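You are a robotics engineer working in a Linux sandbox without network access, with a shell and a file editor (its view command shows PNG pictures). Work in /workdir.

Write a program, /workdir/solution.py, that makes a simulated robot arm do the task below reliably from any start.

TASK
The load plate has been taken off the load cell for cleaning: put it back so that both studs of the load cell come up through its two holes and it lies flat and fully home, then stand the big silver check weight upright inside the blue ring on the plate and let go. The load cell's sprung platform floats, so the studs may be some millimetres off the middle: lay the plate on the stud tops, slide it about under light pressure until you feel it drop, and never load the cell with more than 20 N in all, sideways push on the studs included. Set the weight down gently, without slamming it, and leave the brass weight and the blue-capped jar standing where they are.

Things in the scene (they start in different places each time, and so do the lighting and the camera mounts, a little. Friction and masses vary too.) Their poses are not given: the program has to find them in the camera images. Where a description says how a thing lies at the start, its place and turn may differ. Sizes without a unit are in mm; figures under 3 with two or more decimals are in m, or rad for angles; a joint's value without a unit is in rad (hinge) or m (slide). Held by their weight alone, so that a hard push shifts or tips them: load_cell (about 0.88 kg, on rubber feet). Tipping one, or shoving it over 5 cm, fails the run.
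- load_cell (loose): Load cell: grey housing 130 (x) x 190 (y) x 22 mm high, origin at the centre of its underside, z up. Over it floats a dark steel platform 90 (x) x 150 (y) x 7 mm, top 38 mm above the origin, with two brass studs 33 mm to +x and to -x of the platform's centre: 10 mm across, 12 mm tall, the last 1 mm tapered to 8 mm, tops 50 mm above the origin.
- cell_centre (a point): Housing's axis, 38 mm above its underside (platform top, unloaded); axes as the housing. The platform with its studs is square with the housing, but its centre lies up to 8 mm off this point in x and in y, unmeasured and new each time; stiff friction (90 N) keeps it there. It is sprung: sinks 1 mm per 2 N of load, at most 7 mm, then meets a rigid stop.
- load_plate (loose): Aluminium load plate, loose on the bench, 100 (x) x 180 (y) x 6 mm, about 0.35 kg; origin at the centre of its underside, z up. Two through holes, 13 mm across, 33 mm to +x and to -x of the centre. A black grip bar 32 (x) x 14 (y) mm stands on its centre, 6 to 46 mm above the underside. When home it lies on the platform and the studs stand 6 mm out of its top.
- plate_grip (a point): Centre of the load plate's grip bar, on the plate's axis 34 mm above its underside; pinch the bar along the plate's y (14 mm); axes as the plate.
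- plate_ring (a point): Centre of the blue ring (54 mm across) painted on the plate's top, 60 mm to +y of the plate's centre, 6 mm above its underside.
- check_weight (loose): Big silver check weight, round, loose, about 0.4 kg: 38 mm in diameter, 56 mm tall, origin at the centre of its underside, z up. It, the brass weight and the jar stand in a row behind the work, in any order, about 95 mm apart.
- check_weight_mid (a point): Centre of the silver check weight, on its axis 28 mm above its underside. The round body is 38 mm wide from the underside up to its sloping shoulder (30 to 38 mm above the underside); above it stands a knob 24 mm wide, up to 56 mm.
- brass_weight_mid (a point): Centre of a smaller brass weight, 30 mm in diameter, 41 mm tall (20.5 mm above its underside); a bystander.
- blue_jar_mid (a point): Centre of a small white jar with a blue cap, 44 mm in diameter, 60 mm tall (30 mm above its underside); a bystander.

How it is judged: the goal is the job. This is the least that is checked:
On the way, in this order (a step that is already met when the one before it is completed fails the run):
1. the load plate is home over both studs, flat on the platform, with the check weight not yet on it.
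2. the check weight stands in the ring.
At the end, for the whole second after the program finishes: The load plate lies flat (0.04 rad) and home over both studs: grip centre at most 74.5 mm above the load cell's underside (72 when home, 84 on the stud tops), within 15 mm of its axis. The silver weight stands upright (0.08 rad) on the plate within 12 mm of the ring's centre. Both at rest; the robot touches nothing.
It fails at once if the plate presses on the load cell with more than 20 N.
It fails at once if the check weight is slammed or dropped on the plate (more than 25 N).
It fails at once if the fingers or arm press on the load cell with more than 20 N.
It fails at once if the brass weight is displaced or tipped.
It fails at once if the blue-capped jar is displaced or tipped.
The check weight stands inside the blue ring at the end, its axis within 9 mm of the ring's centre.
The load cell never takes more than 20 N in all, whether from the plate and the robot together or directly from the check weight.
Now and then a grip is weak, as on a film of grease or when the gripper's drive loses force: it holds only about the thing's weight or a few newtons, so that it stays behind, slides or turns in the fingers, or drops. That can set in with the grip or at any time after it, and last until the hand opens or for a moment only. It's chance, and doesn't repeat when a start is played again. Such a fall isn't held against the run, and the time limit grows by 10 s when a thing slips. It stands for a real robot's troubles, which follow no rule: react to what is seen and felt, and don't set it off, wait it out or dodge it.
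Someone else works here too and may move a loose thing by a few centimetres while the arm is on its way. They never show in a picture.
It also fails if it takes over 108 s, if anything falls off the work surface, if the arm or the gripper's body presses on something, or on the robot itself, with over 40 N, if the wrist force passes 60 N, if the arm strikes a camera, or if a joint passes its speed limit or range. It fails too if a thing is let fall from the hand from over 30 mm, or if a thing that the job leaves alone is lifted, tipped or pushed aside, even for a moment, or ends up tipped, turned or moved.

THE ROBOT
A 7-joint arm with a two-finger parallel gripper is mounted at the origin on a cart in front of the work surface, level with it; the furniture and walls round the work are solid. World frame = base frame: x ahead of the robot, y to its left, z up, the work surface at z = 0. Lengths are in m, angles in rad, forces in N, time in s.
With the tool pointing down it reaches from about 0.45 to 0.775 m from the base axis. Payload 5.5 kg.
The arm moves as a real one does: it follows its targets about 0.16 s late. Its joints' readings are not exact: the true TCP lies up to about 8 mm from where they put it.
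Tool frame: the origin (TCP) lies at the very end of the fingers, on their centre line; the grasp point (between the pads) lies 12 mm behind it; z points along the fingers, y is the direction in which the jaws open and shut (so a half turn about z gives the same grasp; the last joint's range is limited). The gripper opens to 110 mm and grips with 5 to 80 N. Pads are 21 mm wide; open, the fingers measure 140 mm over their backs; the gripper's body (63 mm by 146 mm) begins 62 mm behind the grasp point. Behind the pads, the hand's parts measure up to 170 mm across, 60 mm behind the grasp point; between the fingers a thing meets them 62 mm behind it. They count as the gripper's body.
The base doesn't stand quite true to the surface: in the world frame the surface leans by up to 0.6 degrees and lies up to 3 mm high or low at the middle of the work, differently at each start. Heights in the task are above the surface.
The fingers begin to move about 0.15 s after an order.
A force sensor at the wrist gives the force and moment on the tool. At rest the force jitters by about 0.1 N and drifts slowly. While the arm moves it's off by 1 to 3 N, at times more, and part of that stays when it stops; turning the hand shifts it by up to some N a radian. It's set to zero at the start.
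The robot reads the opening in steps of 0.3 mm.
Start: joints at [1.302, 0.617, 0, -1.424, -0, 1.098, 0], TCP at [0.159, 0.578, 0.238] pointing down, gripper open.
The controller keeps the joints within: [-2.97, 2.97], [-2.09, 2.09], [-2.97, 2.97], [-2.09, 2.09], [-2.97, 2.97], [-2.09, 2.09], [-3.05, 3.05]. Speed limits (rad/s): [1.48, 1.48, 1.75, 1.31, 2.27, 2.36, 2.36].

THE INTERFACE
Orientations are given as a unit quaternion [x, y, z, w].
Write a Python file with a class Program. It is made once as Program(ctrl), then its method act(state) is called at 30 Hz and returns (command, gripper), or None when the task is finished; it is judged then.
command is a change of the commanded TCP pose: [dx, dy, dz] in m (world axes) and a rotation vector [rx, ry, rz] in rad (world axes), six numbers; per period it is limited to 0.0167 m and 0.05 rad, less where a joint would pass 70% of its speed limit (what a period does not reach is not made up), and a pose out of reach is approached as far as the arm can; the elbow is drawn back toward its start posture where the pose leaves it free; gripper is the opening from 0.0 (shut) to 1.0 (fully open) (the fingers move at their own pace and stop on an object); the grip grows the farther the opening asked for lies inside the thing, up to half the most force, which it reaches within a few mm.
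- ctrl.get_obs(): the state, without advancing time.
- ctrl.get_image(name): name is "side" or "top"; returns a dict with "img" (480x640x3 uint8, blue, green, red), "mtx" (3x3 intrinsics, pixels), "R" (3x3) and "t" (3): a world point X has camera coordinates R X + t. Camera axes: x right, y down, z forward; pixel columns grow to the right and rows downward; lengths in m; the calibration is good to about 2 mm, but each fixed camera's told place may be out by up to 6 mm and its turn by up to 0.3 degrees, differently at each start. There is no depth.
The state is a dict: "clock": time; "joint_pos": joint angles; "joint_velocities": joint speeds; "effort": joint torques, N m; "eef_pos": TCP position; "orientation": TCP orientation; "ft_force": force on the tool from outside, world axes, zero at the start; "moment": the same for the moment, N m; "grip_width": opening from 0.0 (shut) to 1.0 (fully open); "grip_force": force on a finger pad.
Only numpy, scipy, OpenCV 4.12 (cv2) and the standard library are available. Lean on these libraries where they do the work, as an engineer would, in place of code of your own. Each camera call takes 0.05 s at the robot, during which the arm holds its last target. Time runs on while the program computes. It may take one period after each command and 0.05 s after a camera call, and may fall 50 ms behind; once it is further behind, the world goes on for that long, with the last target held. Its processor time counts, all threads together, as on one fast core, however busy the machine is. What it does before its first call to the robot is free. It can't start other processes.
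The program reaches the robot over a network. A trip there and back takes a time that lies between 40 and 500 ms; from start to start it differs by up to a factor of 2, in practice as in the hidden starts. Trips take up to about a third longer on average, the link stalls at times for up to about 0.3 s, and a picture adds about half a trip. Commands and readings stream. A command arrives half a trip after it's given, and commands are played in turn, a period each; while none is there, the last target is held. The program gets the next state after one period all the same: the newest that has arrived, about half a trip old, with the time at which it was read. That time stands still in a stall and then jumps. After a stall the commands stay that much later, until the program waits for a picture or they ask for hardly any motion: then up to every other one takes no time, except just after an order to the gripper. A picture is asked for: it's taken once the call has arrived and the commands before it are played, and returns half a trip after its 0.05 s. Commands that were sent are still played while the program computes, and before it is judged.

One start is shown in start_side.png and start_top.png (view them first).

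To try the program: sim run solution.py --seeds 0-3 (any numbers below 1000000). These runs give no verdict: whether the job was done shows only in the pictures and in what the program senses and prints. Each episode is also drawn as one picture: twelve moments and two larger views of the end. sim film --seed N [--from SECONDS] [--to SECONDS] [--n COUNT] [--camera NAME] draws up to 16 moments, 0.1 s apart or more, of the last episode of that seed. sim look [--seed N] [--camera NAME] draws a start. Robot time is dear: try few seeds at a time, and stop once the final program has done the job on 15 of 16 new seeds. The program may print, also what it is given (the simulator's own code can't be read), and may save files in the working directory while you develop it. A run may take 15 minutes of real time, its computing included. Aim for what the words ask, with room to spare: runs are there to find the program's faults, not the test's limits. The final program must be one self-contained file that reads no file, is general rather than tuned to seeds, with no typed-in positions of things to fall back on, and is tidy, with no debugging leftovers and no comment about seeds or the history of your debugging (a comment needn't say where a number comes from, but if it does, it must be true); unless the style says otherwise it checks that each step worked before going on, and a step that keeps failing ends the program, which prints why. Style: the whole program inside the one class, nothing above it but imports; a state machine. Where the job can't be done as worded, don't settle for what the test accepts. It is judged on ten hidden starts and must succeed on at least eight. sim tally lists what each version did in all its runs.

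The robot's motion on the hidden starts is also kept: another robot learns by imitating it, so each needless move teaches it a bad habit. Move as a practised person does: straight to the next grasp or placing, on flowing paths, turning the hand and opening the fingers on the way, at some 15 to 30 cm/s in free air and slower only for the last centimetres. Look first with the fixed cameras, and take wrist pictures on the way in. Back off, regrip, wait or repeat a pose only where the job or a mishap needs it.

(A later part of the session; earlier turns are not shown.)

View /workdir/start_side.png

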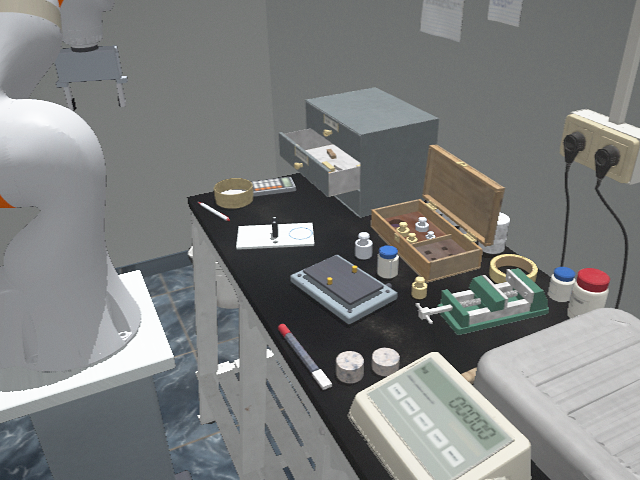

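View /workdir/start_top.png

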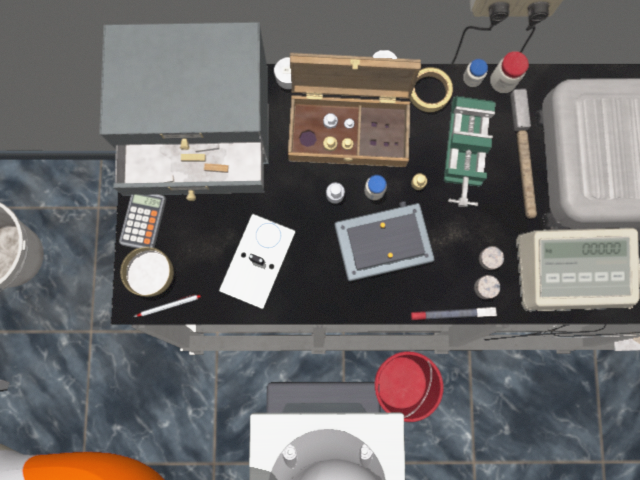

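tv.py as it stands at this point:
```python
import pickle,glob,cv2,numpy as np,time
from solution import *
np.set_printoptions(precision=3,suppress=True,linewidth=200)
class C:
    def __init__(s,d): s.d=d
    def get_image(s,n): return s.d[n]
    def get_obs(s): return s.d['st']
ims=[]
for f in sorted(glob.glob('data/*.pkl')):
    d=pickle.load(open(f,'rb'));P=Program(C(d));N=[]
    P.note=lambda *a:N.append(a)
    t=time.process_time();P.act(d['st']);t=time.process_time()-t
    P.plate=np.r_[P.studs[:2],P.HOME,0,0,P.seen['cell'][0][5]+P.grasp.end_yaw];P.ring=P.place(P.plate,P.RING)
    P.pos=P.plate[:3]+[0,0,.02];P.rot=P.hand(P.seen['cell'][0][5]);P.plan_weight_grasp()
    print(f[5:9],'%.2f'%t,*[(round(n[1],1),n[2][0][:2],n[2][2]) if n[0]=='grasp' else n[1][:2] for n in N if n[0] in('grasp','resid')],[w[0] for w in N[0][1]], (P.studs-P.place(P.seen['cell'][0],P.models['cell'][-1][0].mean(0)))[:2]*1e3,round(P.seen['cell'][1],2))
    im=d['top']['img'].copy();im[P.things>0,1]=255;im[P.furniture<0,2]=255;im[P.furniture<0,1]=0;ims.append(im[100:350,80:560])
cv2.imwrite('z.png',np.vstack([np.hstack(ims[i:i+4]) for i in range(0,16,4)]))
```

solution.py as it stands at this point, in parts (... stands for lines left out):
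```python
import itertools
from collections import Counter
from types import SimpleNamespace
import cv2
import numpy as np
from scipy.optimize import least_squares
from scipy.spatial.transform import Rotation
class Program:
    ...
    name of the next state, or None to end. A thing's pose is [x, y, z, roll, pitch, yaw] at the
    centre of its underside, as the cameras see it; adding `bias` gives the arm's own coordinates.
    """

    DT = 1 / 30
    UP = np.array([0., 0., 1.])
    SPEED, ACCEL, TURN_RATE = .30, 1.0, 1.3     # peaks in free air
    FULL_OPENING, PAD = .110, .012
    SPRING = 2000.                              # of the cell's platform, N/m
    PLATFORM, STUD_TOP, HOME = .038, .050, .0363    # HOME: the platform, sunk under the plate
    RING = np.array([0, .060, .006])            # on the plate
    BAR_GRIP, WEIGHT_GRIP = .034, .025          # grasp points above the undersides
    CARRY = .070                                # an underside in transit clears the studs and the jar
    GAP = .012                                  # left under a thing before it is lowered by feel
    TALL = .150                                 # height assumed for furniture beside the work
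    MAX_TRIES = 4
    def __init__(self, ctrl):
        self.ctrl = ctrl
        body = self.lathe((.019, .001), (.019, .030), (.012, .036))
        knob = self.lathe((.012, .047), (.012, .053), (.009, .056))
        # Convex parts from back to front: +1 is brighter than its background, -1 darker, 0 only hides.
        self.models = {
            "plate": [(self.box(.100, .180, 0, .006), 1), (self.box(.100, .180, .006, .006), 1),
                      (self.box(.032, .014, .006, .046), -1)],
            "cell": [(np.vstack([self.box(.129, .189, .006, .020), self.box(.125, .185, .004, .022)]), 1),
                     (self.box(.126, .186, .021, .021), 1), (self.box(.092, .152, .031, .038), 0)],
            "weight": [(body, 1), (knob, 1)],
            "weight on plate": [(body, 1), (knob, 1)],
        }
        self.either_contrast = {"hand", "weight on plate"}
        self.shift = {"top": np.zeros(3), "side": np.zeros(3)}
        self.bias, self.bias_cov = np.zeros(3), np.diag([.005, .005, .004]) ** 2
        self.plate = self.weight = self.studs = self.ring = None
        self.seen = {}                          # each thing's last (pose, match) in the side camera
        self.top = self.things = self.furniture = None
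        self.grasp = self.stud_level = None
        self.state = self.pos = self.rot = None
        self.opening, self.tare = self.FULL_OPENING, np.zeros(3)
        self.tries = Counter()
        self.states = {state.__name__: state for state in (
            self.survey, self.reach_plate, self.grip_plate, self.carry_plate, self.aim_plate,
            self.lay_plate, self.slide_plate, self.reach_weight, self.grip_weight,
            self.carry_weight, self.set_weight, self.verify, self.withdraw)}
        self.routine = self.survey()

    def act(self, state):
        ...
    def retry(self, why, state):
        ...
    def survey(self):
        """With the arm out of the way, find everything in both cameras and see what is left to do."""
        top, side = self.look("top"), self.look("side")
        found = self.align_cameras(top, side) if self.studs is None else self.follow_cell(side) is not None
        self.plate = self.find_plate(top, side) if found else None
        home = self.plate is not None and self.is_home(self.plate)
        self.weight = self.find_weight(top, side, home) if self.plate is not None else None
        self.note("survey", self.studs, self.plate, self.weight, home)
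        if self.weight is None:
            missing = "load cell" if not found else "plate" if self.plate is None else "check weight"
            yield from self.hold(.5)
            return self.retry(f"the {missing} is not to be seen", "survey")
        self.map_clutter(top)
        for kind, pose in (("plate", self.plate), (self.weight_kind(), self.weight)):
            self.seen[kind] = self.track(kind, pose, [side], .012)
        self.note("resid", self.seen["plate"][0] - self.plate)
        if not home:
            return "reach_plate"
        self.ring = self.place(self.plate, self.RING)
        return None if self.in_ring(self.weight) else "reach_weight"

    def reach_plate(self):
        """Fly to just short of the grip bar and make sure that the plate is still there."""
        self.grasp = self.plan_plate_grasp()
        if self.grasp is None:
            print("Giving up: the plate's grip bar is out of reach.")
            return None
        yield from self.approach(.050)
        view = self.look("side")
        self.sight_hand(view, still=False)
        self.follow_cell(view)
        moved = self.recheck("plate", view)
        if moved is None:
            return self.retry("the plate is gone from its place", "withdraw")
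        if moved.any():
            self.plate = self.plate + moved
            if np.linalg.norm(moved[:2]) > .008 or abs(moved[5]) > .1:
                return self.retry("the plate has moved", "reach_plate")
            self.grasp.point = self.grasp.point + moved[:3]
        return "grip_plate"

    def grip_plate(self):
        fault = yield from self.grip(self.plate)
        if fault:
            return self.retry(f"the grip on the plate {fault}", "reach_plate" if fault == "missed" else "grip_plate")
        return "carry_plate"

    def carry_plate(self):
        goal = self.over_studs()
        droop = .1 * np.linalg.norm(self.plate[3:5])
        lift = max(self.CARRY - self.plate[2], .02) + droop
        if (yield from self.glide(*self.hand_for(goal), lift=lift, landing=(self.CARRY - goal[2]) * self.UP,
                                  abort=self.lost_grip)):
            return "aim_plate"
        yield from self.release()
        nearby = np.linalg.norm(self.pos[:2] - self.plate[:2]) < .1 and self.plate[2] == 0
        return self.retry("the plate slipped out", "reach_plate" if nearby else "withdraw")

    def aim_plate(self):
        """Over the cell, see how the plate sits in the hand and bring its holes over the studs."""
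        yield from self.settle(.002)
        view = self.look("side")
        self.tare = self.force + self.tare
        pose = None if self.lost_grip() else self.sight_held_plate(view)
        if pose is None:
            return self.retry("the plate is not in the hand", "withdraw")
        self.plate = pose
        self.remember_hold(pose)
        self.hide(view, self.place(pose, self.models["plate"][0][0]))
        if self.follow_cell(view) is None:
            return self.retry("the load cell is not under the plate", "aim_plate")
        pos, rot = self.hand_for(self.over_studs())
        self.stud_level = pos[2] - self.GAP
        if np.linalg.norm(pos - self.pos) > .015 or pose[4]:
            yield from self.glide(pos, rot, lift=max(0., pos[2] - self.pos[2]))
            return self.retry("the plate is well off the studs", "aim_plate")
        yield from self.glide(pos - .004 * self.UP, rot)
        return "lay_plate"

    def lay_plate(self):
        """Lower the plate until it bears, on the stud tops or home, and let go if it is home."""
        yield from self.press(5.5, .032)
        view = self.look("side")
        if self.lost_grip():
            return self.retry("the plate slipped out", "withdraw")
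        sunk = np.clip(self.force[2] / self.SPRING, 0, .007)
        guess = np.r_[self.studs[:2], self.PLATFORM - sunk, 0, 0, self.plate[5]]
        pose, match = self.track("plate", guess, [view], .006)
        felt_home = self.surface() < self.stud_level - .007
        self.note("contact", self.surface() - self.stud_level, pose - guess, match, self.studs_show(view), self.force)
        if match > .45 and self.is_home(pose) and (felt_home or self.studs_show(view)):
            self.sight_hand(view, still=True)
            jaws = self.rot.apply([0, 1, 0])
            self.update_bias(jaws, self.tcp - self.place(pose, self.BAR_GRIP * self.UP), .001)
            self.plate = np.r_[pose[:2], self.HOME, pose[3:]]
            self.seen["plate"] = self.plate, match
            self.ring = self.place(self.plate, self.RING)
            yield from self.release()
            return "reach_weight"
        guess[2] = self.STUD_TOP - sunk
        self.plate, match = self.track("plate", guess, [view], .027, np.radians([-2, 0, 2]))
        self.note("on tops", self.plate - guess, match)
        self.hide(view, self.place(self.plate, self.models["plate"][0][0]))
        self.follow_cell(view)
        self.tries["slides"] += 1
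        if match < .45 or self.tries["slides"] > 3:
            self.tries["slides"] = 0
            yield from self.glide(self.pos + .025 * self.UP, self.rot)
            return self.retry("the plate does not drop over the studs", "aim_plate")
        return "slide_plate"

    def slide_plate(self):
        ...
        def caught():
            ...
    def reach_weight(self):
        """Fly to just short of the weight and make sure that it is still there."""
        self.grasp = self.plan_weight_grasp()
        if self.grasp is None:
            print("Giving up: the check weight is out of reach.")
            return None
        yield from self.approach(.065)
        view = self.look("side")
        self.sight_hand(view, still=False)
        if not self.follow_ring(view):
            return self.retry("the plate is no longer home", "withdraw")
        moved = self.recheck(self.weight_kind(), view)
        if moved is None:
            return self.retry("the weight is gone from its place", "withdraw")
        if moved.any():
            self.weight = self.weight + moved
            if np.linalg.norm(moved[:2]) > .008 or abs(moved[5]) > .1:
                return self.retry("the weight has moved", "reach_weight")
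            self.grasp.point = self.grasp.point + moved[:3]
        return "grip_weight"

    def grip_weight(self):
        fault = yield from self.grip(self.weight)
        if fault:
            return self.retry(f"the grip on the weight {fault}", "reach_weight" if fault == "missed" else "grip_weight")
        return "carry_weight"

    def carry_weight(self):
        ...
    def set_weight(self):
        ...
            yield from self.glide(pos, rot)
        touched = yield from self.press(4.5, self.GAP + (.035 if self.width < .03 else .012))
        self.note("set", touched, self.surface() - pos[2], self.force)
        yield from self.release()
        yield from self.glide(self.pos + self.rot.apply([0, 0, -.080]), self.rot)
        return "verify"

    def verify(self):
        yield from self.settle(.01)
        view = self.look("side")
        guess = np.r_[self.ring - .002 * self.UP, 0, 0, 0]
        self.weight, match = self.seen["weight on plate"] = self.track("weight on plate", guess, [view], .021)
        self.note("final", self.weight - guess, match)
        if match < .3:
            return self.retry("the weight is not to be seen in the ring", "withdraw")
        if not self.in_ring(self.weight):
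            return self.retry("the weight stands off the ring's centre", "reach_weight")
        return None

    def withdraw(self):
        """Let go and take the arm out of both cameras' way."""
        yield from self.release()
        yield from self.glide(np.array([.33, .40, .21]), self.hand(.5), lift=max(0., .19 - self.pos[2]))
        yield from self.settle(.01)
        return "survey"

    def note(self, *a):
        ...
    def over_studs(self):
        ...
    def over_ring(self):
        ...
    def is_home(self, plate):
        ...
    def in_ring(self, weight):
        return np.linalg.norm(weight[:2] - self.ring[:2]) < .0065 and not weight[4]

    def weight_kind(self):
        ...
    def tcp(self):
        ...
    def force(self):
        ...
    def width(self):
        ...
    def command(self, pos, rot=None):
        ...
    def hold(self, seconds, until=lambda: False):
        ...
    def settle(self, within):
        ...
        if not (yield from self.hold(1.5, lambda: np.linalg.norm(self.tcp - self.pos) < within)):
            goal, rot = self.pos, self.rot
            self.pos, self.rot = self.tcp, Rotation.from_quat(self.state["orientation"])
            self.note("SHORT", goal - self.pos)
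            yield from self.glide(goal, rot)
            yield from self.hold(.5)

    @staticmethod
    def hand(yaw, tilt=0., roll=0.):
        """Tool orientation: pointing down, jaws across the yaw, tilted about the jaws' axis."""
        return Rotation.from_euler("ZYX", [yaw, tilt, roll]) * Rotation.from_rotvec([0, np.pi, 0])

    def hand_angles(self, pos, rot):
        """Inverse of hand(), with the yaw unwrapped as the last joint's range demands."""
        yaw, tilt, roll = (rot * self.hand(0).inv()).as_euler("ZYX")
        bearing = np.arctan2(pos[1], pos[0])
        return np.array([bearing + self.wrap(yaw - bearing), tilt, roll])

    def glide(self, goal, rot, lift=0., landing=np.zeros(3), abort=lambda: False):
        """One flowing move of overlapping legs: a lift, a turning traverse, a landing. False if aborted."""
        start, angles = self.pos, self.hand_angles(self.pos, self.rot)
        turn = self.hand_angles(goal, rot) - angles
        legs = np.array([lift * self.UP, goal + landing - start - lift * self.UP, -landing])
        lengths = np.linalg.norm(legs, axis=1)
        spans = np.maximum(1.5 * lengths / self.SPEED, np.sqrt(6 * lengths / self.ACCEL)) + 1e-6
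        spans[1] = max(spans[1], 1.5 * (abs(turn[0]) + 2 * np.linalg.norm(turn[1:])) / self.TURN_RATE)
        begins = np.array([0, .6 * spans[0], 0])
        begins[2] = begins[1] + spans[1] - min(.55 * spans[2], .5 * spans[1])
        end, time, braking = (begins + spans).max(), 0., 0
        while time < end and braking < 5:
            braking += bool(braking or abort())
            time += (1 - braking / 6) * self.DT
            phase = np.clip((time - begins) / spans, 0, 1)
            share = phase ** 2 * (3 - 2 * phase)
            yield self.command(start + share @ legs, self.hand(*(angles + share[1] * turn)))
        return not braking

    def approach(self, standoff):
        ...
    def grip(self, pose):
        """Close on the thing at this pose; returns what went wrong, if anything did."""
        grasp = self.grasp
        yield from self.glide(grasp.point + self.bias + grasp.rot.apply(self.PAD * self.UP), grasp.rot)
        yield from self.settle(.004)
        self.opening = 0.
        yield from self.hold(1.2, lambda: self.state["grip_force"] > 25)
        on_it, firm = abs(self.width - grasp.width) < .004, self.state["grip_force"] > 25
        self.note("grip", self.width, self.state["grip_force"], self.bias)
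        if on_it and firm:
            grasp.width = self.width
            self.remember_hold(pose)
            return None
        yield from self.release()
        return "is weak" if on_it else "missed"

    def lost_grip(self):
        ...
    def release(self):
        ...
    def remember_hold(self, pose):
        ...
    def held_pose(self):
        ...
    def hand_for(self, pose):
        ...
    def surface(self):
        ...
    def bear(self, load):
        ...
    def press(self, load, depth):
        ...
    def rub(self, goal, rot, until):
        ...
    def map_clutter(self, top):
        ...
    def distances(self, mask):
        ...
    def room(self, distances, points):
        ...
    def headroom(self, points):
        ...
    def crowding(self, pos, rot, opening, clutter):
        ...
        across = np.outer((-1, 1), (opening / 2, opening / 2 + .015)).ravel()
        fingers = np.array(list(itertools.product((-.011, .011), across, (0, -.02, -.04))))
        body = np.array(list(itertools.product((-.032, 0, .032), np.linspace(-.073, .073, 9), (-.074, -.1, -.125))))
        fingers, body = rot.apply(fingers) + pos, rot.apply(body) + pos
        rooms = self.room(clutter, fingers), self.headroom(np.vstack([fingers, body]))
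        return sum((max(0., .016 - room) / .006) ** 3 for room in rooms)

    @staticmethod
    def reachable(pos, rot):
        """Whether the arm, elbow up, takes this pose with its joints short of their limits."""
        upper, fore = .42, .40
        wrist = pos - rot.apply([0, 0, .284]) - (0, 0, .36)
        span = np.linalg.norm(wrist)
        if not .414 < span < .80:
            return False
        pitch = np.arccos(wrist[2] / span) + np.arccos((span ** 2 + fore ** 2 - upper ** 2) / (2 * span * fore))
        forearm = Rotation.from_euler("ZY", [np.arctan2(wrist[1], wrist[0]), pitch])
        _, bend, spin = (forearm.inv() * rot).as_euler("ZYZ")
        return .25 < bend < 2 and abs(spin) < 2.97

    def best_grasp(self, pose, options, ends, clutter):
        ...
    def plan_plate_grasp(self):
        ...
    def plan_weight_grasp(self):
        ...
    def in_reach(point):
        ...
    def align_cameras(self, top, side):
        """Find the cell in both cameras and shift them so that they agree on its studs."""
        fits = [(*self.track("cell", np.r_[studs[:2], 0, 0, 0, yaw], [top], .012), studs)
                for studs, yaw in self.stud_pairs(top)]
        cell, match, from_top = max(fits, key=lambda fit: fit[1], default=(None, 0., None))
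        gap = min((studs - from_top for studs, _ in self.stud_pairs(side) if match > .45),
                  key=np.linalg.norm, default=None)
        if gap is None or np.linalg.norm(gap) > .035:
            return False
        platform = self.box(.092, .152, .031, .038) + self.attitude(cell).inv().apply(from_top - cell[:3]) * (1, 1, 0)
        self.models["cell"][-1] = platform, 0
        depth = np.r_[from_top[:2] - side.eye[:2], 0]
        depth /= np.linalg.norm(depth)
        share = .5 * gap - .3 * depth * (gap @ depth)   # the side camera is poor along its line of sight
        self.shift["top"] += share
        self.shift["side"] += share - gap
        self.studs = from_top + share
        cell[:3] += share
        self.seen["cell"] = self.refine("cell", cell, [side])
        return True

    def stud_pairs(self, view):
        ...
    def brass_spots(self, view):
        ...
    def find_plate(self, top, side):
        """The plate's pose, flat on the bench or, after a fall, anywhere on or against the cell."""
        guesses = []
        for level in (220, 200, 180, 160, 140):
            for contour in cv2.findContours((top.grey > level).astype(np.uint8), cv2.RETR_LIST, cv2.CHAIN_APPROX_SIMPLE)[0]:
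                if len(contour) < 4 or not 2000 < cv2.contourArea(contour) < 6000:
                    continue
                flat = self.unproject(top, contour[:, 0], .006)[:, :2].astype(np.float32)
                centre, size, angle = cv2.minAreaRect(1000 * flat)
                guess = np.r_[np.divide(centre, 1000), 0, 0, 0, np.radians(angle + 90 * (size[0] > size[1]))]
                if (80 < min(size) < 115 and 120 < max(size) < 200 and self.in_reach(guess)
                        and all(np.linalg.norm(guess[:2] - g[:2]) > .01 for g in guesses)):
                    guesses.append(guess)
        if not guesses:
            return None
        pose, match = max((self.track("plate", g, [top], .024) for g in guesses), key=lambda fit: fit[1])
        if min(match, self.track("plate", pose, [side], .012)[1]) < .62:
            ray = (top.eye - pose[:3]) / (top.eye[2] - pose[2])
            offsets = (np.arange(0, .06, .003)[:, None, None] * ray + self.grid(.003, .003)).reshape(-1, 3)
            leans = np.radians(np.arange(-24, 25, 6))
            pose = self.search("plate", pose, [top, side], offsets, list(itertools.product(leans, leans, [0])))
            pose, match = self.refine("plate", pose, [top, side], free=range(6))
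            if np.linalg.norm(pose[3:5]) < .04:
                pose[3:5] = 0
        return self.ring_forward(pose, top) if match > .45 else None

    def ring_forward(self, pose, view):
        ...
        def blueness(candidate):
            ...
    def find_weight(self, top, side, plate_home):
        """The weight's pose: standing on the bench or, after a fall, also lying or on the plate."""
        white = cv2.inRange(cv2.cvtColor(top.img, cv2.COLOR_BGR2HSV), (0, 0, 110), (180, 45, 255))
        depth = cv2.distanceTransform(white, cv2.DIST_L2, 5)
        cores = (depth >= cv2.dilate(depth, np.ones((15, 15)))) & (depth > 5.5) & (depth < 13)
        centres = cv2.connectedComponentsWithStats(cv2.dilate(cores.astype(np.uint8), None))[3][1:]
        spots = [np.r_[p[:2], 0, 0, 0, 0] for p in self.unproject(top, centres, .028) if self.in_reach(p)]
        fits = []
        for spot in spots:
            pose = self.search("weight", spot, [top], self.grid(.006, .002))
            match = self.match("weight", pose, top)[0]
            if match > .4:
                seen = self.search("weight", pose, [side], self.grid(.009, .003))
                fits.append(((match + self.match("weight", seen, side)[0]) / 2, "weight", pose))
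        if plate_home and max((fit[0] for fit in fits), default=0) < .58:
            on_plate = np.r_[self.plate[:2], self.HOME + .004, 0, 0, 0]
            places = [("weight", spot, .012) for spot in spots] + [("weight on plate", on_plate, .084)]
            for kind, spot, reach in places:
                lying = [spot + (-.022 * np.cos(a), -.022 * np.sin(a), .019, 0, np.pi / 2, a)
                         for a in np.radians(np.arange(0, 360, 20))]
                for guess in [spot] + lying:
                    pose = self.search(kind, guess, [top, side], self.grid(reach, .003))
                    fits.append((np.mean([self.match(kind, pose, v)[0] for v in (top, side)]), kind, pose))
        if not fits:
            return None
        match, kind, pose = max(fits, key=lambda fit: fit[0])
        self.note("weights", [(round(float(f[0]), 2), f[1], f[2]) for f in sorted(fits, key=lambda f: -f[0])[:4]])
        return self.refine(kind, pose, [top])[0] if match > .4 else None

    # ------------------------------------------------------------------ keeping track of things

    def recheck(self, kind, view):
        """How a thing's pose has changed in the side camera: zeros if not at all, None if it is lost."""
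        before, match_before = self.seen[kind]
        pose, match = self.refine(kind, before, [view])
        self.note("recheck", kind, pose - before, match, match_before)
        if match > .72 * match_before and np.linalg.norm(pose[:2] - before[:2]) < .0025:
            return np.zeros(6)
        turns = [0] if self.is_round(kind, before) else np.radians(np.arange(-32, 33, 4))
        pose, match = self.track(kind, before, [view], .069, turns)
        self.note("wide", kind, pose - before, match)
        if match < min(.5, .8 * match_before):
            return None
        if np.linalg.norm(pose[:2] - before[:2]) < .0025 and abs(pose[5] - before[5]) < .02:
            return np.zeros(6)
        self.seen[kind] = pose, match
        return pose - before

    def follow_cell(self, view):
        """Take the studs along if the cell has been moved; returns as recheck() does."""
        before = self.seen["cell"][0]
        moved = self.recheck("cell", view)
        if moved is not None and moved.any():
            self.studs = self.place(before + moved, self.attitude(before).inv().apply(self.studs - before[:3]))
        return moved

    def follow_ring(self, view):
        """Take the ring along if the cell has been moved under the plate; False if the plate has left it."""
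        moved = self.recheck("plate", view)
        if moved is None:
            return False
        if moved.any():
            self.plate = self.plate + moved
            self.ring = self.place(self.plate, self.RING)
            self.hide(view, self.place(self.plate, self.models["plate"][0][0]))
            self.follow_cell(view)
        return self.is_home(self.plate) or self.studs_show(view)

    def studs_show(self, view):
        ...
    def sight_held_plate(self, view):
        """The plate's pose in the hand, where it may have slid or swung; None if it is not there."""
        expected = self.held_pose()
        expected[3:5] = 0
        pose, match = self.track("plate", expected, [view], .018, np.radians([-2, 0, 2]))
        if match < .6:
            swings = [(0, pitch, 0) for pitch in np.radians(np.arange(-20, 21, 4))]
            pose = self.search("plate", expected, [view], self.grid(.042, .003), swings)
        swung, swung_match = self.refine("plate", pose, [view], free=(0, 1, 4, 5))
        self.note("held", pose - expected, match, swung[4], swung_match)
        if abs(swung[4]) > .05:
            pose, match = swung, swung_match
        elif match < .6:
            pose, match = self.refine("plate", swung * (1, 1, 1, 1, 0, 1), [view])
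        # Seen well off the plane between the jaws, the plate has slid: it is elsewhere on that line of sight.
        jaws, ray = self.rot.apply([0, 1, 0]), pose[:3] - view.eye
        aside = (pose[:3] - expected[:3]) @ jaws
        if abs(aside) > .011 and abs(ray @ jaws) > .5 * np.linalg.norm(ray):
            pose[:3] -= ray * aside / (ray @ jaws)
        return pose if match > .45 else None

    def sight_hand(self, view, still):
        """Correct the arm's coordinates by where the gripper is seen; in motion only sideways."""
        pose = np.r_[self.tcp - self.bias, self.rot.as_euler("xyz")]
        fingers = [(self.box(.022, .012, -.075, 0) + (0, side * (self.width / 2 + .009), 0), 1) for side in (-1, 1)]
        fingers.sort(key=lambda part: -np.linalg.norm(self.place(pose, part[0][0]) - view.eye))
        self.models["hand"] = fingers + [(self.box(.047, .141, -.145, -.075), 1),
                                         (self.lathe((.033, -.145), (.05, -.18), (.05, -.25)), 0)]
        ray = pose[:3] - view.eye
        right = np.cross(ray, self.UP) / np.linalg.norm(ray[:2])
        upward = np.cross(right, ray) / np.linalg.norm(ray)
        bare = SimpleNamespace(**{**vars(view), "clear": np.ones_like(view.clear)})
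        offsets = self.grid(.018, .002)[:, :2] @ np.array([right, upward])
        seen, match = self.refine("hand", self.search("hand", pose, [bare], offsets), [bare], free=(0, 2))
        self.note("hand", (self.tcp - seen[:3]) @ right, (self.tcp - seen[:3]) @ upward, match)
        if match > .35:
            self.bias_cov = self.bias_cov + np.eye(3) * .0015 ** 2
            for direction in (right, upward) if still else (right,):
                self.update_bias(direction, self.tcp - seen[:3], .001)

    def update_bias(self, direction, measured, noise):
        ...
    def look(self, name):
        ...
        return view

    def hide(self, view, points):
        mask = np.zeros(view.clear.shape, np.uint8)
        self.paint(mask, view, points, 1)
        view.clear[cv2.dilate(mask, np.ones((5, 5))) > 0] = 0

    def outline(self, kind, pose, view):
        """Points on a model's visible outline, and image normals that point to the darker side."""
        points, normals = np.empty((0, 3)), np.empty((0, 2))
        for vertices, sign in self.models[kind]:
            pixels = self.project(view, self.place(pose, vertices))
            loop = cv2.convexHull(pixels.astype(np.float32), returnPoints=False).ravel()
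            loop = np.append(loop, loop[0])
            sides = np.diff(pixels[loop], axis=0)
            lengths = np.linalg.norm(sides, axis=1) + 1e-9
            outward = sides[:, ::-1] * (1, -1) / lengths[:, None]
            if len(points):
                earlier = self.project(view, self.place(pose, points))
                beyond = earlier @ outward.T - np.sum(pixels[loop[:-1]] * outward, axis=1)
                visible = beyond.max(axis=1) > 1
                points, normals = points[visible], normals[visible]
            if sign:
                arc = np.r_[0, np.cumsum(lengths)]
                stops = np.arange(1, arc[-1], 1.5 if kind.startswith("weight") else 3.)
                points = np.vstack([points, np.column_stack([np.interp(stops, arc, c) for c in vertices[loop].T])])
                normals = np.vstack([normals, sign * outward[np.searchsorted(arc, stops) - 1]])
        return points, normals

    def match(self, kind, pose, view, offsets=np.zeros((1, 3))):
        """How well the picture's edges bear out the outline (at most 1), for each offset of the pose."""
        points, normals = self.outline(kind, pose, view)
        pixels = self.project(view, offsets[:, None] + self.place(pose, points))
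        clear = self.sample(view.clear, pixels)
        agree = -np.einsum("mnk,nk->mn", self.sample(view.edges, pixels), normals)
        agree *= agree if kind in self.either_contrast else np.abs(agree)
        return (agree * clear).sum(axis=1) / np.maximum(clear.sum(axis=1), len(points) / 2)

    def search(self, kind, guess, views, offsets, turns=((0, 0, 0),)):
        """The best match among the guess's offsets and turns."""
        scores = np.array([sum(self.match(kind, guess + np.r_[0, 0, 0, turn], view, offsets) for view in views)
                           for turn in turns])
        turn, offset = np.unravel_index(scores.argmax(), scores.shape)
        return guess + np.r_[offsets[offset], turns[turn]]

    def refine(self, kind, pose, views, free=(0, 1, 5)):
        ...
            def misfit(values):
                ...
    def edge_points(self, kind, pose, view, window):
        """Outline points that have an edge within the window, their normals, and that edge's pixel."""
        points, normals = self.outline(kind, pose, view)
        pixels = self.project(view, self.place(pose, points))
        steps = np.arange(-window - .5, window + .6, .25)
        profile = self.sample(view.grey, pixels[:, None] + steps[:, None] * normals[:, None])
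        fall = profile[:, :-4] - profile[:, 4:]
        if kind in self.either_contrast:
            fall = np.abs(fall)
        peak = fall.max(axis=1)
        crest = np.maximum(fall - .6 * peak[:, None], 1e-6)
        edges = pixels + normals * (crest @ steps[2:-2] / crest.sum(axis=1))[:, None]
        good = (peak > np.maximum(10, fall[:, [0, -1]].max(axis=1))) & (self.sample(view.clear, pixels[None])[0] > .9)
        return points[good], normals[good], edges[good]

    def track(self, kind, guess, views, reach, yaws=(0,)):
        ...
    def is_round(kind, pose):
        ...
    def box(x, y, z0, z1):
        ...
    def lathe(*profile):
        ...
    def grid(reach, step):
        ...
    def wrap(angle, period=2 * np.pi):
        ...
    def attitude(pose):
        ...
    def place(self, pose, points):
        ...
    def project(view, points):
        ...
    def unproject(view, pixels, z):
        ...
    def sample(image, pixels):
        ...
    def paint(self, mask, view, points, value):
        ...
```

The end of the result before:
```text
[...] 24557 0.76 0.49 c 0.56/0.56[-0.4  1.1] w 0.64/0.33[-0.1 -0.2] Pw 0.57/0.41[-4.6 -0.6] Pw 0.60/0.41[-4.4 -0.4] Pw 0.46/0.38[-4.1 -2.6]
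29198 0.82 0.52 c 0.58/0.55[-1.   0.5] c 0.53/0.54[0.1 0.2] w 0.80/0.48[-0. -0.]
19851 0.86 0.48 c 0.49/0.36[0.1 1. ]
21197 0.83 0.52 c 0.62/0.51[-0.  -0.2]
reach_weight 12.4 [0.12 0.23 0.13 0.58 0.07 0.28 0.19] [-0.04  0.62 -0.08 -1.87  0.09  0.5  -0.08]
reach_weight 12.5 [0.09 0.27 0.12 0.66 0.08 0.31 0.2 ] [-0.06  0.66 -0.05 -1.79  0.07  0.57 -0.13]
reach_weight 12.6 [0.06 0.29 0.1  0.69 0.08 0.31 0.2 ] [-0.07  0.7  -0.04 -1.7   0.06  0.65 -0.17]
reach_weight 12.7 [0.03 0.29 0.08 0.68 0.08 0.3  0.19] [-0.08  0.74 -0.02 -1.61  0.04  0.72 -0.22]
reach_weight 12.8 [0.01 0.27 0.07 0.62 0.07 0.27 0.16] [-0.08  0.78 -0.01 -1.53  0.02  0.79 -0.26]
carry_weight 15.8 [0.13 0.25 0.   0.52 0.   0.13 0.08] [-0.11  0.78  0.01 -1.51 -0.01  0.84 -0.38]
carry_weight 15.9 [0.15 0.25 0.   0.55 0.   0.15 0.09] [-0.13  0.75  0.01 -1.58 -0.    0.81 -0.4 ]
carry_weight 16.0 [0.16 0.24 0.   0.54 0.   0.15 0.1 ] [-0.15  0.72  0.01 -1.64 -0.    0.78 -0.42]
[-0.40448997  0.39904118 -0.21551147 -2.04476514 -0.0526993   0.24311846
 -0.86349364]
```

```bash
cd /workdir; cat > ed.py <<'E'
s=open('solution.py').read()
def rep(a,b):
    global s
    assert s.count(a)==1,(s.count(a),a)
    s=s.replace(a,b)
def between(a,b,new):
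    global s
    i=s.index(a);j=s.index(b,i);s=s[:i]+new+s[j:]
def save(): open('solution.py','w').write(s)
E
python3 - <<'E'
from ed import *
rep("+1 is brighter than its background, -1 darker, 0 only hides.","+1 is brighter than what lies round it, -1 darker,\n        # 0 may be either, and None only hides.")
rep("(self.box(.126, .186, .021, .021), 1), (self.box(.092, .152, .031, .038), 0)]","(self.box(.126, .186, .021, .021), 0), (self.box(.092, .152, .031, .038), None)]")
rep('''"weight on plate": [(body, 1), (knob, 1)],
        }
        self.either_contrast = {"hand", "weight on plate"}''','''"weight on plate": [(body, 0), (knob, 0)],
        }''')
rep("= platform, 0","= platform, None")
rep("+ .009), 0), 1) for","+ .009), 0), 0) for")
rep("-.145, -.075), 1)","-.145, -.075), 0)")
rep("(.05, -.25)), 0)","(.05, -.25)), None)")
rep("gy) + 4","gy) + 2")
between('    def outline(','    def search(','''    def outline(self, kind, pose, view):
        """Points on a model's visible outline, their outward image normals, and their contrasts."""
        points, normals, signs = np.empty((0, 3)), np.empty((0, 2)), np.empty(0)
        for vertices, sign in self.models[kind]:
            pixels = self.project(view, self.place(pose, vertices))
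            loop = cv2.convexHull(pixels.astype(np.float32), returnPoints=False).ravel()
            loop = np.append(loop, loop[0])
            sides = np.diff(pixels[loop], axis=0)
            lengths = np.linalg.norm(sides, axis=1) + 1e-9
            outward = sides[:, ::-1] * (1, -1) / lengths[:, None]
            if len(points):
                earlier = self.project(view, self.place(pose, points))
                beyond = earlier @ outward.T - np.sum(pixels[loop[:-1]] * outward, axis=1)
                visible = beyond.max(axis=1) > 1
                points, normals, signs = points[visible], normals[visible], signs[visible]
            if sign is not None:
                arc = np.r_[0, np.cumsum(lengths)]
                stops = np.arange(1, arc[-1], 1.5 if kind.startswith("weight") else 3.)
                points = np.vstack([points, np.column_stack([np.interp(stops, arc, c) for c in vertices[loop].T])])
                normals = np.vstack([normals, outward[np.searchsorted(arc, stops) - 1]])
                signs = np.append(signs, np.full(len(stops), sign))
        return points, normals, signs

    def match(self, kind, pose, view, offsets=np.zeros((1, 3))):
        """How well the picture's edges bear out the outline (at most 1), for each offset of the pose."""
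        points, normals, signs = self.outline(kind, pose, view)
        pixels = self.project(view, offsets[:, None] + self.place(pose, points))
        clear = self.sample(view.clear, pixels)
        fall = -np.einsum("mnk,nk->mn", self.sample(view.edges, pixels), normals)
        agree = fall * np.where(signs, signs * np.abs(fall), fall)
        return (agree * clear).sum(axis=1) / np.maximum(clear.sum(axis=1), len(points) / 2)

''')
rep('''        points, normals = self.outline(kind, pose, view)
        pixels = self.project(view, self.place''','''        points, normals, signs = self.outline(kind, pose, view)
        pixels = self.project(view, self.place''')
rep('''        if kind in self.either_contrast:
            fall = np.abs(fall)
''','''        fall = np.where(signs[:, None], signs[:, None] * fall, np.abs(fall))
''')
rep("np.maximum(10,","np.maximum(7,")
save()
E
sed -i 's/for const,sig in .*/for const,sig in ((2,1.),):/' z.py; python3 z.py; sed -i 's/(self.box(.126, .186, .021, .021), 0), /& /' solution.py; cp solution.py keep.py; sed -i 's/(self.box(.126, .186, .021, .021), 0),  //' solution.py; python3 z.py; cp keep.py solution.py; sed -i 's/.021), 0),  /.021), 0), /' solution.py
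```

```text
const 2 1.0
18288 0.84 0.54 c 0.62/0.55[0.9 0.2] w 0.79/0.51[0.3 0.8] Pw 0.64/0.43[-3.2  1.4]
24557 0.74 0.51 c 0.66/0.54[-0.4  1.1] w 0.60/0.32[-0.3 -0.7] Pw 0.54/0.39[-4.3 -0.2] Pw 0.57/0.39[-4.4 -0.5] Pw 0.39/0.36[-4.2 -2.4]
29198 0.80 0.54 c 0.70/0.54[-0.9  0.9] c 0.72/0.52[0.1 0.8] w 0.78/0.51[-0. -0.]
19851 0.84 0.50 c 0.50/0.37[0.1 1. ]
21197 0.81 0.53 c 0.59/0.50[0.5 1.6]
const 2 1.0
18288 0.84 0.54 c 0.83/0.66[0.5 0.1] w 0.79/0.51[0.3 0.8] Pw 0.64/0.43[-3.2  1.4]
24557 0.74 0.51 c 0.85/0.46[-0.2  0. ] w 0.60/0.32[-0.3 -0.7] Pw 0.54/0.39[-4.3 -0.2] Pw 0.57/0.39[-4.4 -0.5] Pw 0.39/0.36[-4.2 -2.4]
29198 0.80 0.54 c 0.71/0.59[-1.   0.2] c 0.80/0.57[0.4 0. ] w 0.78/0.51[-0. -0.]
19851 0.84 0.50 c 0.81/0.45[ 0. -0.]
21197 0.81 0.53 c 0.71/0.60[ 0.6 -0.1]
```

```bash
cd /workdir; python3 - <<'E'
from ed import *
rep("(self.box(.126, .186, .021, .021), 0), ","")
# survey: lateral of weight from side
rep('''        self.map_clutter(top)
        for kind, pose in (("plate", self.plate), (self.weight_kind(), self.weight)):
            self.seen[kind] = self.track(kind, pose, [side], .012)
''','''        self.map_clutter(top)
        for kind, pose in (("plate", self.plate), (self.weight_kind(), self.weight)):
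            self.seen[kind] = self.track(kind, pose, [side], .012)
        seen, match = self.seen[self.weight_kind()]
        if match > .45:     # the hand is sighted by the side camera, so its word counts across its view
            right, _ = self.picture_axes(side, seen[:3])
            self.weight[:3] += right * (right @ (seen - self.weight)[:3])
        self.note("resid w", seen - self.weight, match)
''')
rep('''        ray = pose[:3] - view.eye
        right = np.cross(ray, self.UP) / np.linalg.norm(ray[:2])
        upward = np.cross(right, ray) / np.linalg.norm(ray)
''','''        right, upward = self.picture_axes(view, pose[:3])
''')
rep('''    @staticmethod
    def sample(''','''    def picture_axes(self, view, point):
        """The level and the upward direction that are square to the line of sight at a point."""
        ray = point - view.eye
        right = np.cross(ray, self.UP) / np.linalg.norm(ray[:2])
        return right, np.cross(right, ray) / np.linalg.norm(ray)

    @staticmethod
    def sample(''')
rep('''        depth = np.r_[from_top[:2] - side.eye[:2], 0]
        depth /= np.linalg.norm(depth)
        share = .5 * gap - .3 * depth * (gap @ depth)   # the side camera is poor along its line of sight
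''','''        right, _ = self.picture_axes(side, from_top)
        share = .2 * gap + .3 * right * (gap @ right)   # the side camera is poor along its line of sight
''')
rep('''        if match > .35:
            self.bias_cov = self.bias_cov + np.eye(3) * .0015 ** 2
            for direction in (right, upward) if still else (right,):
                self.update_bias(direction, self.tcp - seen[:3], .001)''','''        if match > .4:
            self.bias_cov = self.bias_cov + np.eye(3) * (.002 if still else .001) ** 2
            for direction in (right, upward) if still else (right,):
                self.update_bias(direction, self.tcp - seen[:3], .0007 if still else .0025)''')
between('''        moved = self.recheck("plate", view)
        if moved is None:
            return self.retry("the plate is gone''','    def grip_plate','''        moved = self.recheck("plate", view)
        if moved is None:
            return self.retry("the plate is gone from its place", "withdraw")
        if moved.any():
            self.plate = self.plate + moved
            self.grasp = self.plan_plate_grasp()
        return "grip_plate" if self.grasp else "reach_plate"

''')
between('''        moved = self.recheck(self.weight_kind(), view)''','    def grip_weight','''        moved = self.recheck("weight", view) if self.weight_kind() == "weight" else np.zeros(6)
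        if moved is None:
            return self.retry("the weight is gone from its place", "withdraw")
        if moved.any():
            self.weight = self.weight + moved
            self.grasp = self.plan_weight_grasp()
        return "grip_weight" if self.grasp else "reach_weight"

''')
rep('''            return self.retry(f"the grip on the weight {fault}", "reach_weight" if fault == "missed" else "grip_weight")''',
'''            return self.retry(f"the grip on the weight {fault}", "withdraw" if fault == "missed" else "grip_weight")''')
rep('''"reach_plate" if fault == "missed"''','''"withdraw" if fault == "missed"''')
rep('''        yield from self.glide(grasp.point + self.bias + grasp.rot.apply(self.PAD * self.UP), grasp.rot)
''','''        back = grasp.rot.apply(-self.UP)
        goal = grasp.point + self.bias - self.PAD * back
        yield from self.glide(goal, grasp.rot, landing=back * (self.pos[2] - goal[2]) / back[2])
''')
rep('''        if self.follow_cell(view) is None:
            return self.retry("the load cell is not under the plate", "aim_plate")
''','''        if self.follow_cell(view) is None:
            return self.retry("the load cell is not to be seen under the plate", "aim_plate")
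''')
rep('''        if np.linalg.norm(pos - self.pos) > .015 or pose[4]:
            yield from self.glide(pos, rot, lift=max(0., pos[2] - self.pos[2]))
            return self.retry("the plate is well off the studs", "aim_plate")
''','''        if np.linalg.norm(pos - self.pos) > .015 or pose[4]:
            yield from self.glide(pos, rot, lift=max(0., pos[2] - self.pos[2]))
            return self.retry("the plate was not square over the studs", "aim_plate")
''')
between('    def verify(','    def withdraw(','''    def verify(self):
        """Finish if the weight shows in the ring; if that is in doubt, take a proper look."""
        yield from self.settle(.01)
        view = self.look("side")
        guess = np.r_[self.ring - .002 * self.UP, 0, 0, 0]
        offsets = self.grid(.024, .002)
        matches = self.match("weight on plate", guess, view, offsets)
        centred = matches[np.linalg.norm(offsets, axis=1) < self.RING_SLACK].max()
        self.note("final", self.track("weight on plate", guess, [view], .012)[0] - guess, centred, matches.max())
        if centred < max(.36, .9 * matches.max()):
            return self.retry("the weight does not show in the middle of the ring", "withdraw")
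        return None

''')
rep("self.ring[:2]) < .0065","self.ring[:2]) < self.RING_SLACK")
rep('''    BAR_GRIP,''','''    RING_SLACK = .006
    BAR_GRIP,''')
rep('''        yield from self.release()
        yield from self.glide(self.pos + self.rot.apply([0, 0, -.080]), self.rot)
        return "verify"''','''        yield from self.release()
        yield from self.glide(self.pos + self.rot.apply([0, 0, -.080]), self.rot)
        return "verify" if touched else self.retry("the weight was not felt to land", "withdraw")''')
between('    def recheck(','    def follow_cell(','''    def recheck(self, kind, view):
        """How a thing's pose has changed in the side camera: zeros if not at all, None if it is lost."""
        before, match_before = self.seen[kind]

        def unmoved(pose):
            return np.linalg.norm(pose[:2] - before[:2]) < .003 and abs(pose[5] - before[5]) < .025

        pose, match = self.refine(kind, before, [view])
        self.note("recheck", kind, pose - before, match, match_before)
        if match > .75 * match_before and unmoved(pose):
            return np.zeros(6)
        offsets = self.grid(.057, .003)
        free = self.sample(self.distances(self.things), self.project(self.top, self.place(before, .02 * self.UP) + offsets)[None])
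        turns = [0] if self.is_round(kind, before) else np.radians(np.arange(-12, 13, 3))
        pose = self.search(kind, before, [view], offsets[free[0] > min(.012, free[0, len(offsets) // 2] - .001)],
                           [(0, 0, turn) for turn in turns])
        pose, match = self.refine(kind, pose, [view])
        self.note("wide", kind, pose - before, match)
        if unmoved(pose) and match > .35:
            return np.zeros(6)
        if match < .55:
            return None
        self.seen[kind] = pose, match
        return pose - before

''')
# elbow speed
rep('''        spans[1] = max(spans[1], 1.5 * (abs(turn[0]) + 2 * np.linalg.norm(turn[1:])) / self.TURN_RATE)
''','''        stretch = np.linalg.norm(self.wrist(goal, rot)) - np.linalg.norm(self.wrist(start, self.rot))
        spans[1] = max(spans[1], 1.5 * abs(stretch) / self.STRETCH_SPEED,
                       1.5 * (abs(turn[0]) + 2 * np.linalg.norm(turn[1:])) / self.TURN_RATE)
''')
rep('''    FULL_OPENING, PAD''','''    STRETCH_SPEED = .22                         # wrist from shoulder, which the elbow's speed limits
    FULL_OPENING, PAD''')
rep('''    @staticmethod
    def reachable(pos, rot):''','''    @staticmethod
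    def wrist(pos, rot):
        """From the shoulder to the wrist's centre, for this hand pose."""
        return pos - rot.apply([0, 0, .284]) - (0, 0, .36)

    def reachable(self, pos, rot):''')
rep("wrist = pos - rot.apply([0, 0, .284]) - (0, 0, .36)","wrist = self.wrist(pos, rot)")
# thresholds for the stronger edge field
rep("self.track(\"plate\", pose, [side], .012)[1]) < .62","self.track(\"plate\", pose, [side], .012)[1]) < .68")
rep("            if match > .4:\n                seen","            if match > .45:\n                seen")
rep("default=0) < .58","default=0) < .66")
rep("[top])[0] if match > .4 else None","[top])[0] if match > .56 else None")
rep("        if match < .6:\n            swings","        if match < .62:\n            swings")
rep("elif match < .6:","elif match < .62:")
save()
E
python3 tv.py | sed 's/np.float64//g;s/array//g'
cat >> devtail.py <<'E'
    def verify(s):
        r = yield from super().verify()
        if r is None and CHECK:
            yield from s.withdraw()
            s.note('CHECK')
            try:
                yield from s.survey()
                s.note('TRUTH weight-ring', (s.weight[:3] - s.ring) * 1e3)
            except Exception: print('check failed')
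        return r
CHECK = True
E
```

```text
c0_1 0.42 [ 0.    -0.001] ((0.9), ([-0.079,  0.   ]), 0.014) ((0.3), ([-0.304,  0.   ]), 0.038) [0.84, 0.54, 0.46, 0.33] [-0.008 -1.287] 0.85
c10_ 0.37 [-0.001  0.003] ((0.7), ([-0.123,  0.   ]), 0.014) ((0.0), ([-0.183,  0.   ]), 0.038) [0.83, 0.53, 0.46, 0.35] [-0.354  0.213] 0.82
c11_ 0.42 [-0.001  0.001] ((0.6), ([0.826, 0.   ]), 0.014) ((0.0), ([0.191, 0.   ]), 0.038) [0.76, 0.52, 0.46] [-0.379 -0.15 ] 0.82
c12_ 0.33 [-0.002 -0.005] ((0.8), ([0.101, 0.   ]), 0.014) ((1.2), ([-1.202,  0.   ]), 0.038) [0.79, 0.52, 0.43, 0.36] [ 0.461 -0.287] 0.8
c13_ 0.34 [0. 0.] ((1.2), ([1.578, 0.   ]), 0.014) ((0.8), ([-1.697,  0.   ]), 0.038) [0.82, 0.52, 0.43, 0.36] [0.261 0.213] 0.87
c14_ 0.45 [ 0.    -0.004] ((0.6), ([0.214, 0.   ]), 0.014) ((2.9), ([-0.339, -0.262]), 0.038) [0.8, 0.53, 0.47] [-0.681 -1.464] 0.84
c15_ 0.44 [0.003 0.001] ((0.9), ([0.583, 0.   ]), 0.014) ((0.5), ([0.805, 0.   ]), 0.038) [0.84, 0.53, 0.44] [-0.062 -1.231] 0.83
c1_2 0.45 [-0.     0.003] ((5.3), ([ 0.501, -0.209]), 0.014) ((3.6), ([0.276, 0.   ]), 0.038) [0.74, 0.51, 0.44, 0.35] [-0.486  0.134] 0.86
c2_2 0.40 [0.001 0.002] ((0.8), ([0.091, 0.   ]), 0.014) ((0.0), ([-0.205,  0.   ]), 0.038) [0.8, 0.54, 0.45] [-0.65   1.601] 0.75
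c3_1 0.45 [ 0.001 -0.002] ((2.9), ([1.981, 0.209]), 0.014) ((0.0), ([0.043, 0.   ]), 0.038) [0.84, 0.5, 0.45, 0.38] [-0.302 -1.665] 0.84
c4_2 0.47 [-0.001  0.001] ((0.8), ([0.057, 0.   ]), 0.014) ((0.4), ([0.577, 0.   ]), 0.038) [0.81, 0.53, 0.47, 0.35] [ 0.252 -0.288] 0.76
c5_2 0.40 [-0.     0.007] ((0.7), ([0.159, 0.   ]), 0.014) ((2.6), ([ 0.41 , -0.262]), 0.038) [0.81, 0.53, 0.44] [0.795 0.346] 0.81
c6_2 0.39 [0.001 0.003] ((0.8), ([-0.114,  0.   ]), 0.014) ((0.0), ([0.063, 0.   ]), 0.038) [0.81, 0.51, 0.42, 0.39] [-0.094  0.429] 0.83
c7_8 0.33 [ 0.001 -0.   ] ((2.0), ([ 1.283, -0.209]), 0.014) ((0.0), ([-0.095,  0.   ]), 0.038) [0.82, 0.53, 0.46, 0.35] [-2.431  0.667] 0.84
c8_1 0.41 [-0.    -0.003] ((0.6), ([0.688, 0.   ]), 0.014) ((0.0), ([0.141, 0.   ]), 0.038) [0.81, 0.52, 0.4] [-0.659 -0.406] 0.79
c9_2 0.32 [-0.002 -0.001] ((0.6), ([0.417, 0.   ]), 0.014) ((0.0), ([0.212, 0.   ]), 0.038) [0.81, 0.5, 0.44, 0.34] [ 0.256 -0.753] 0.8
```

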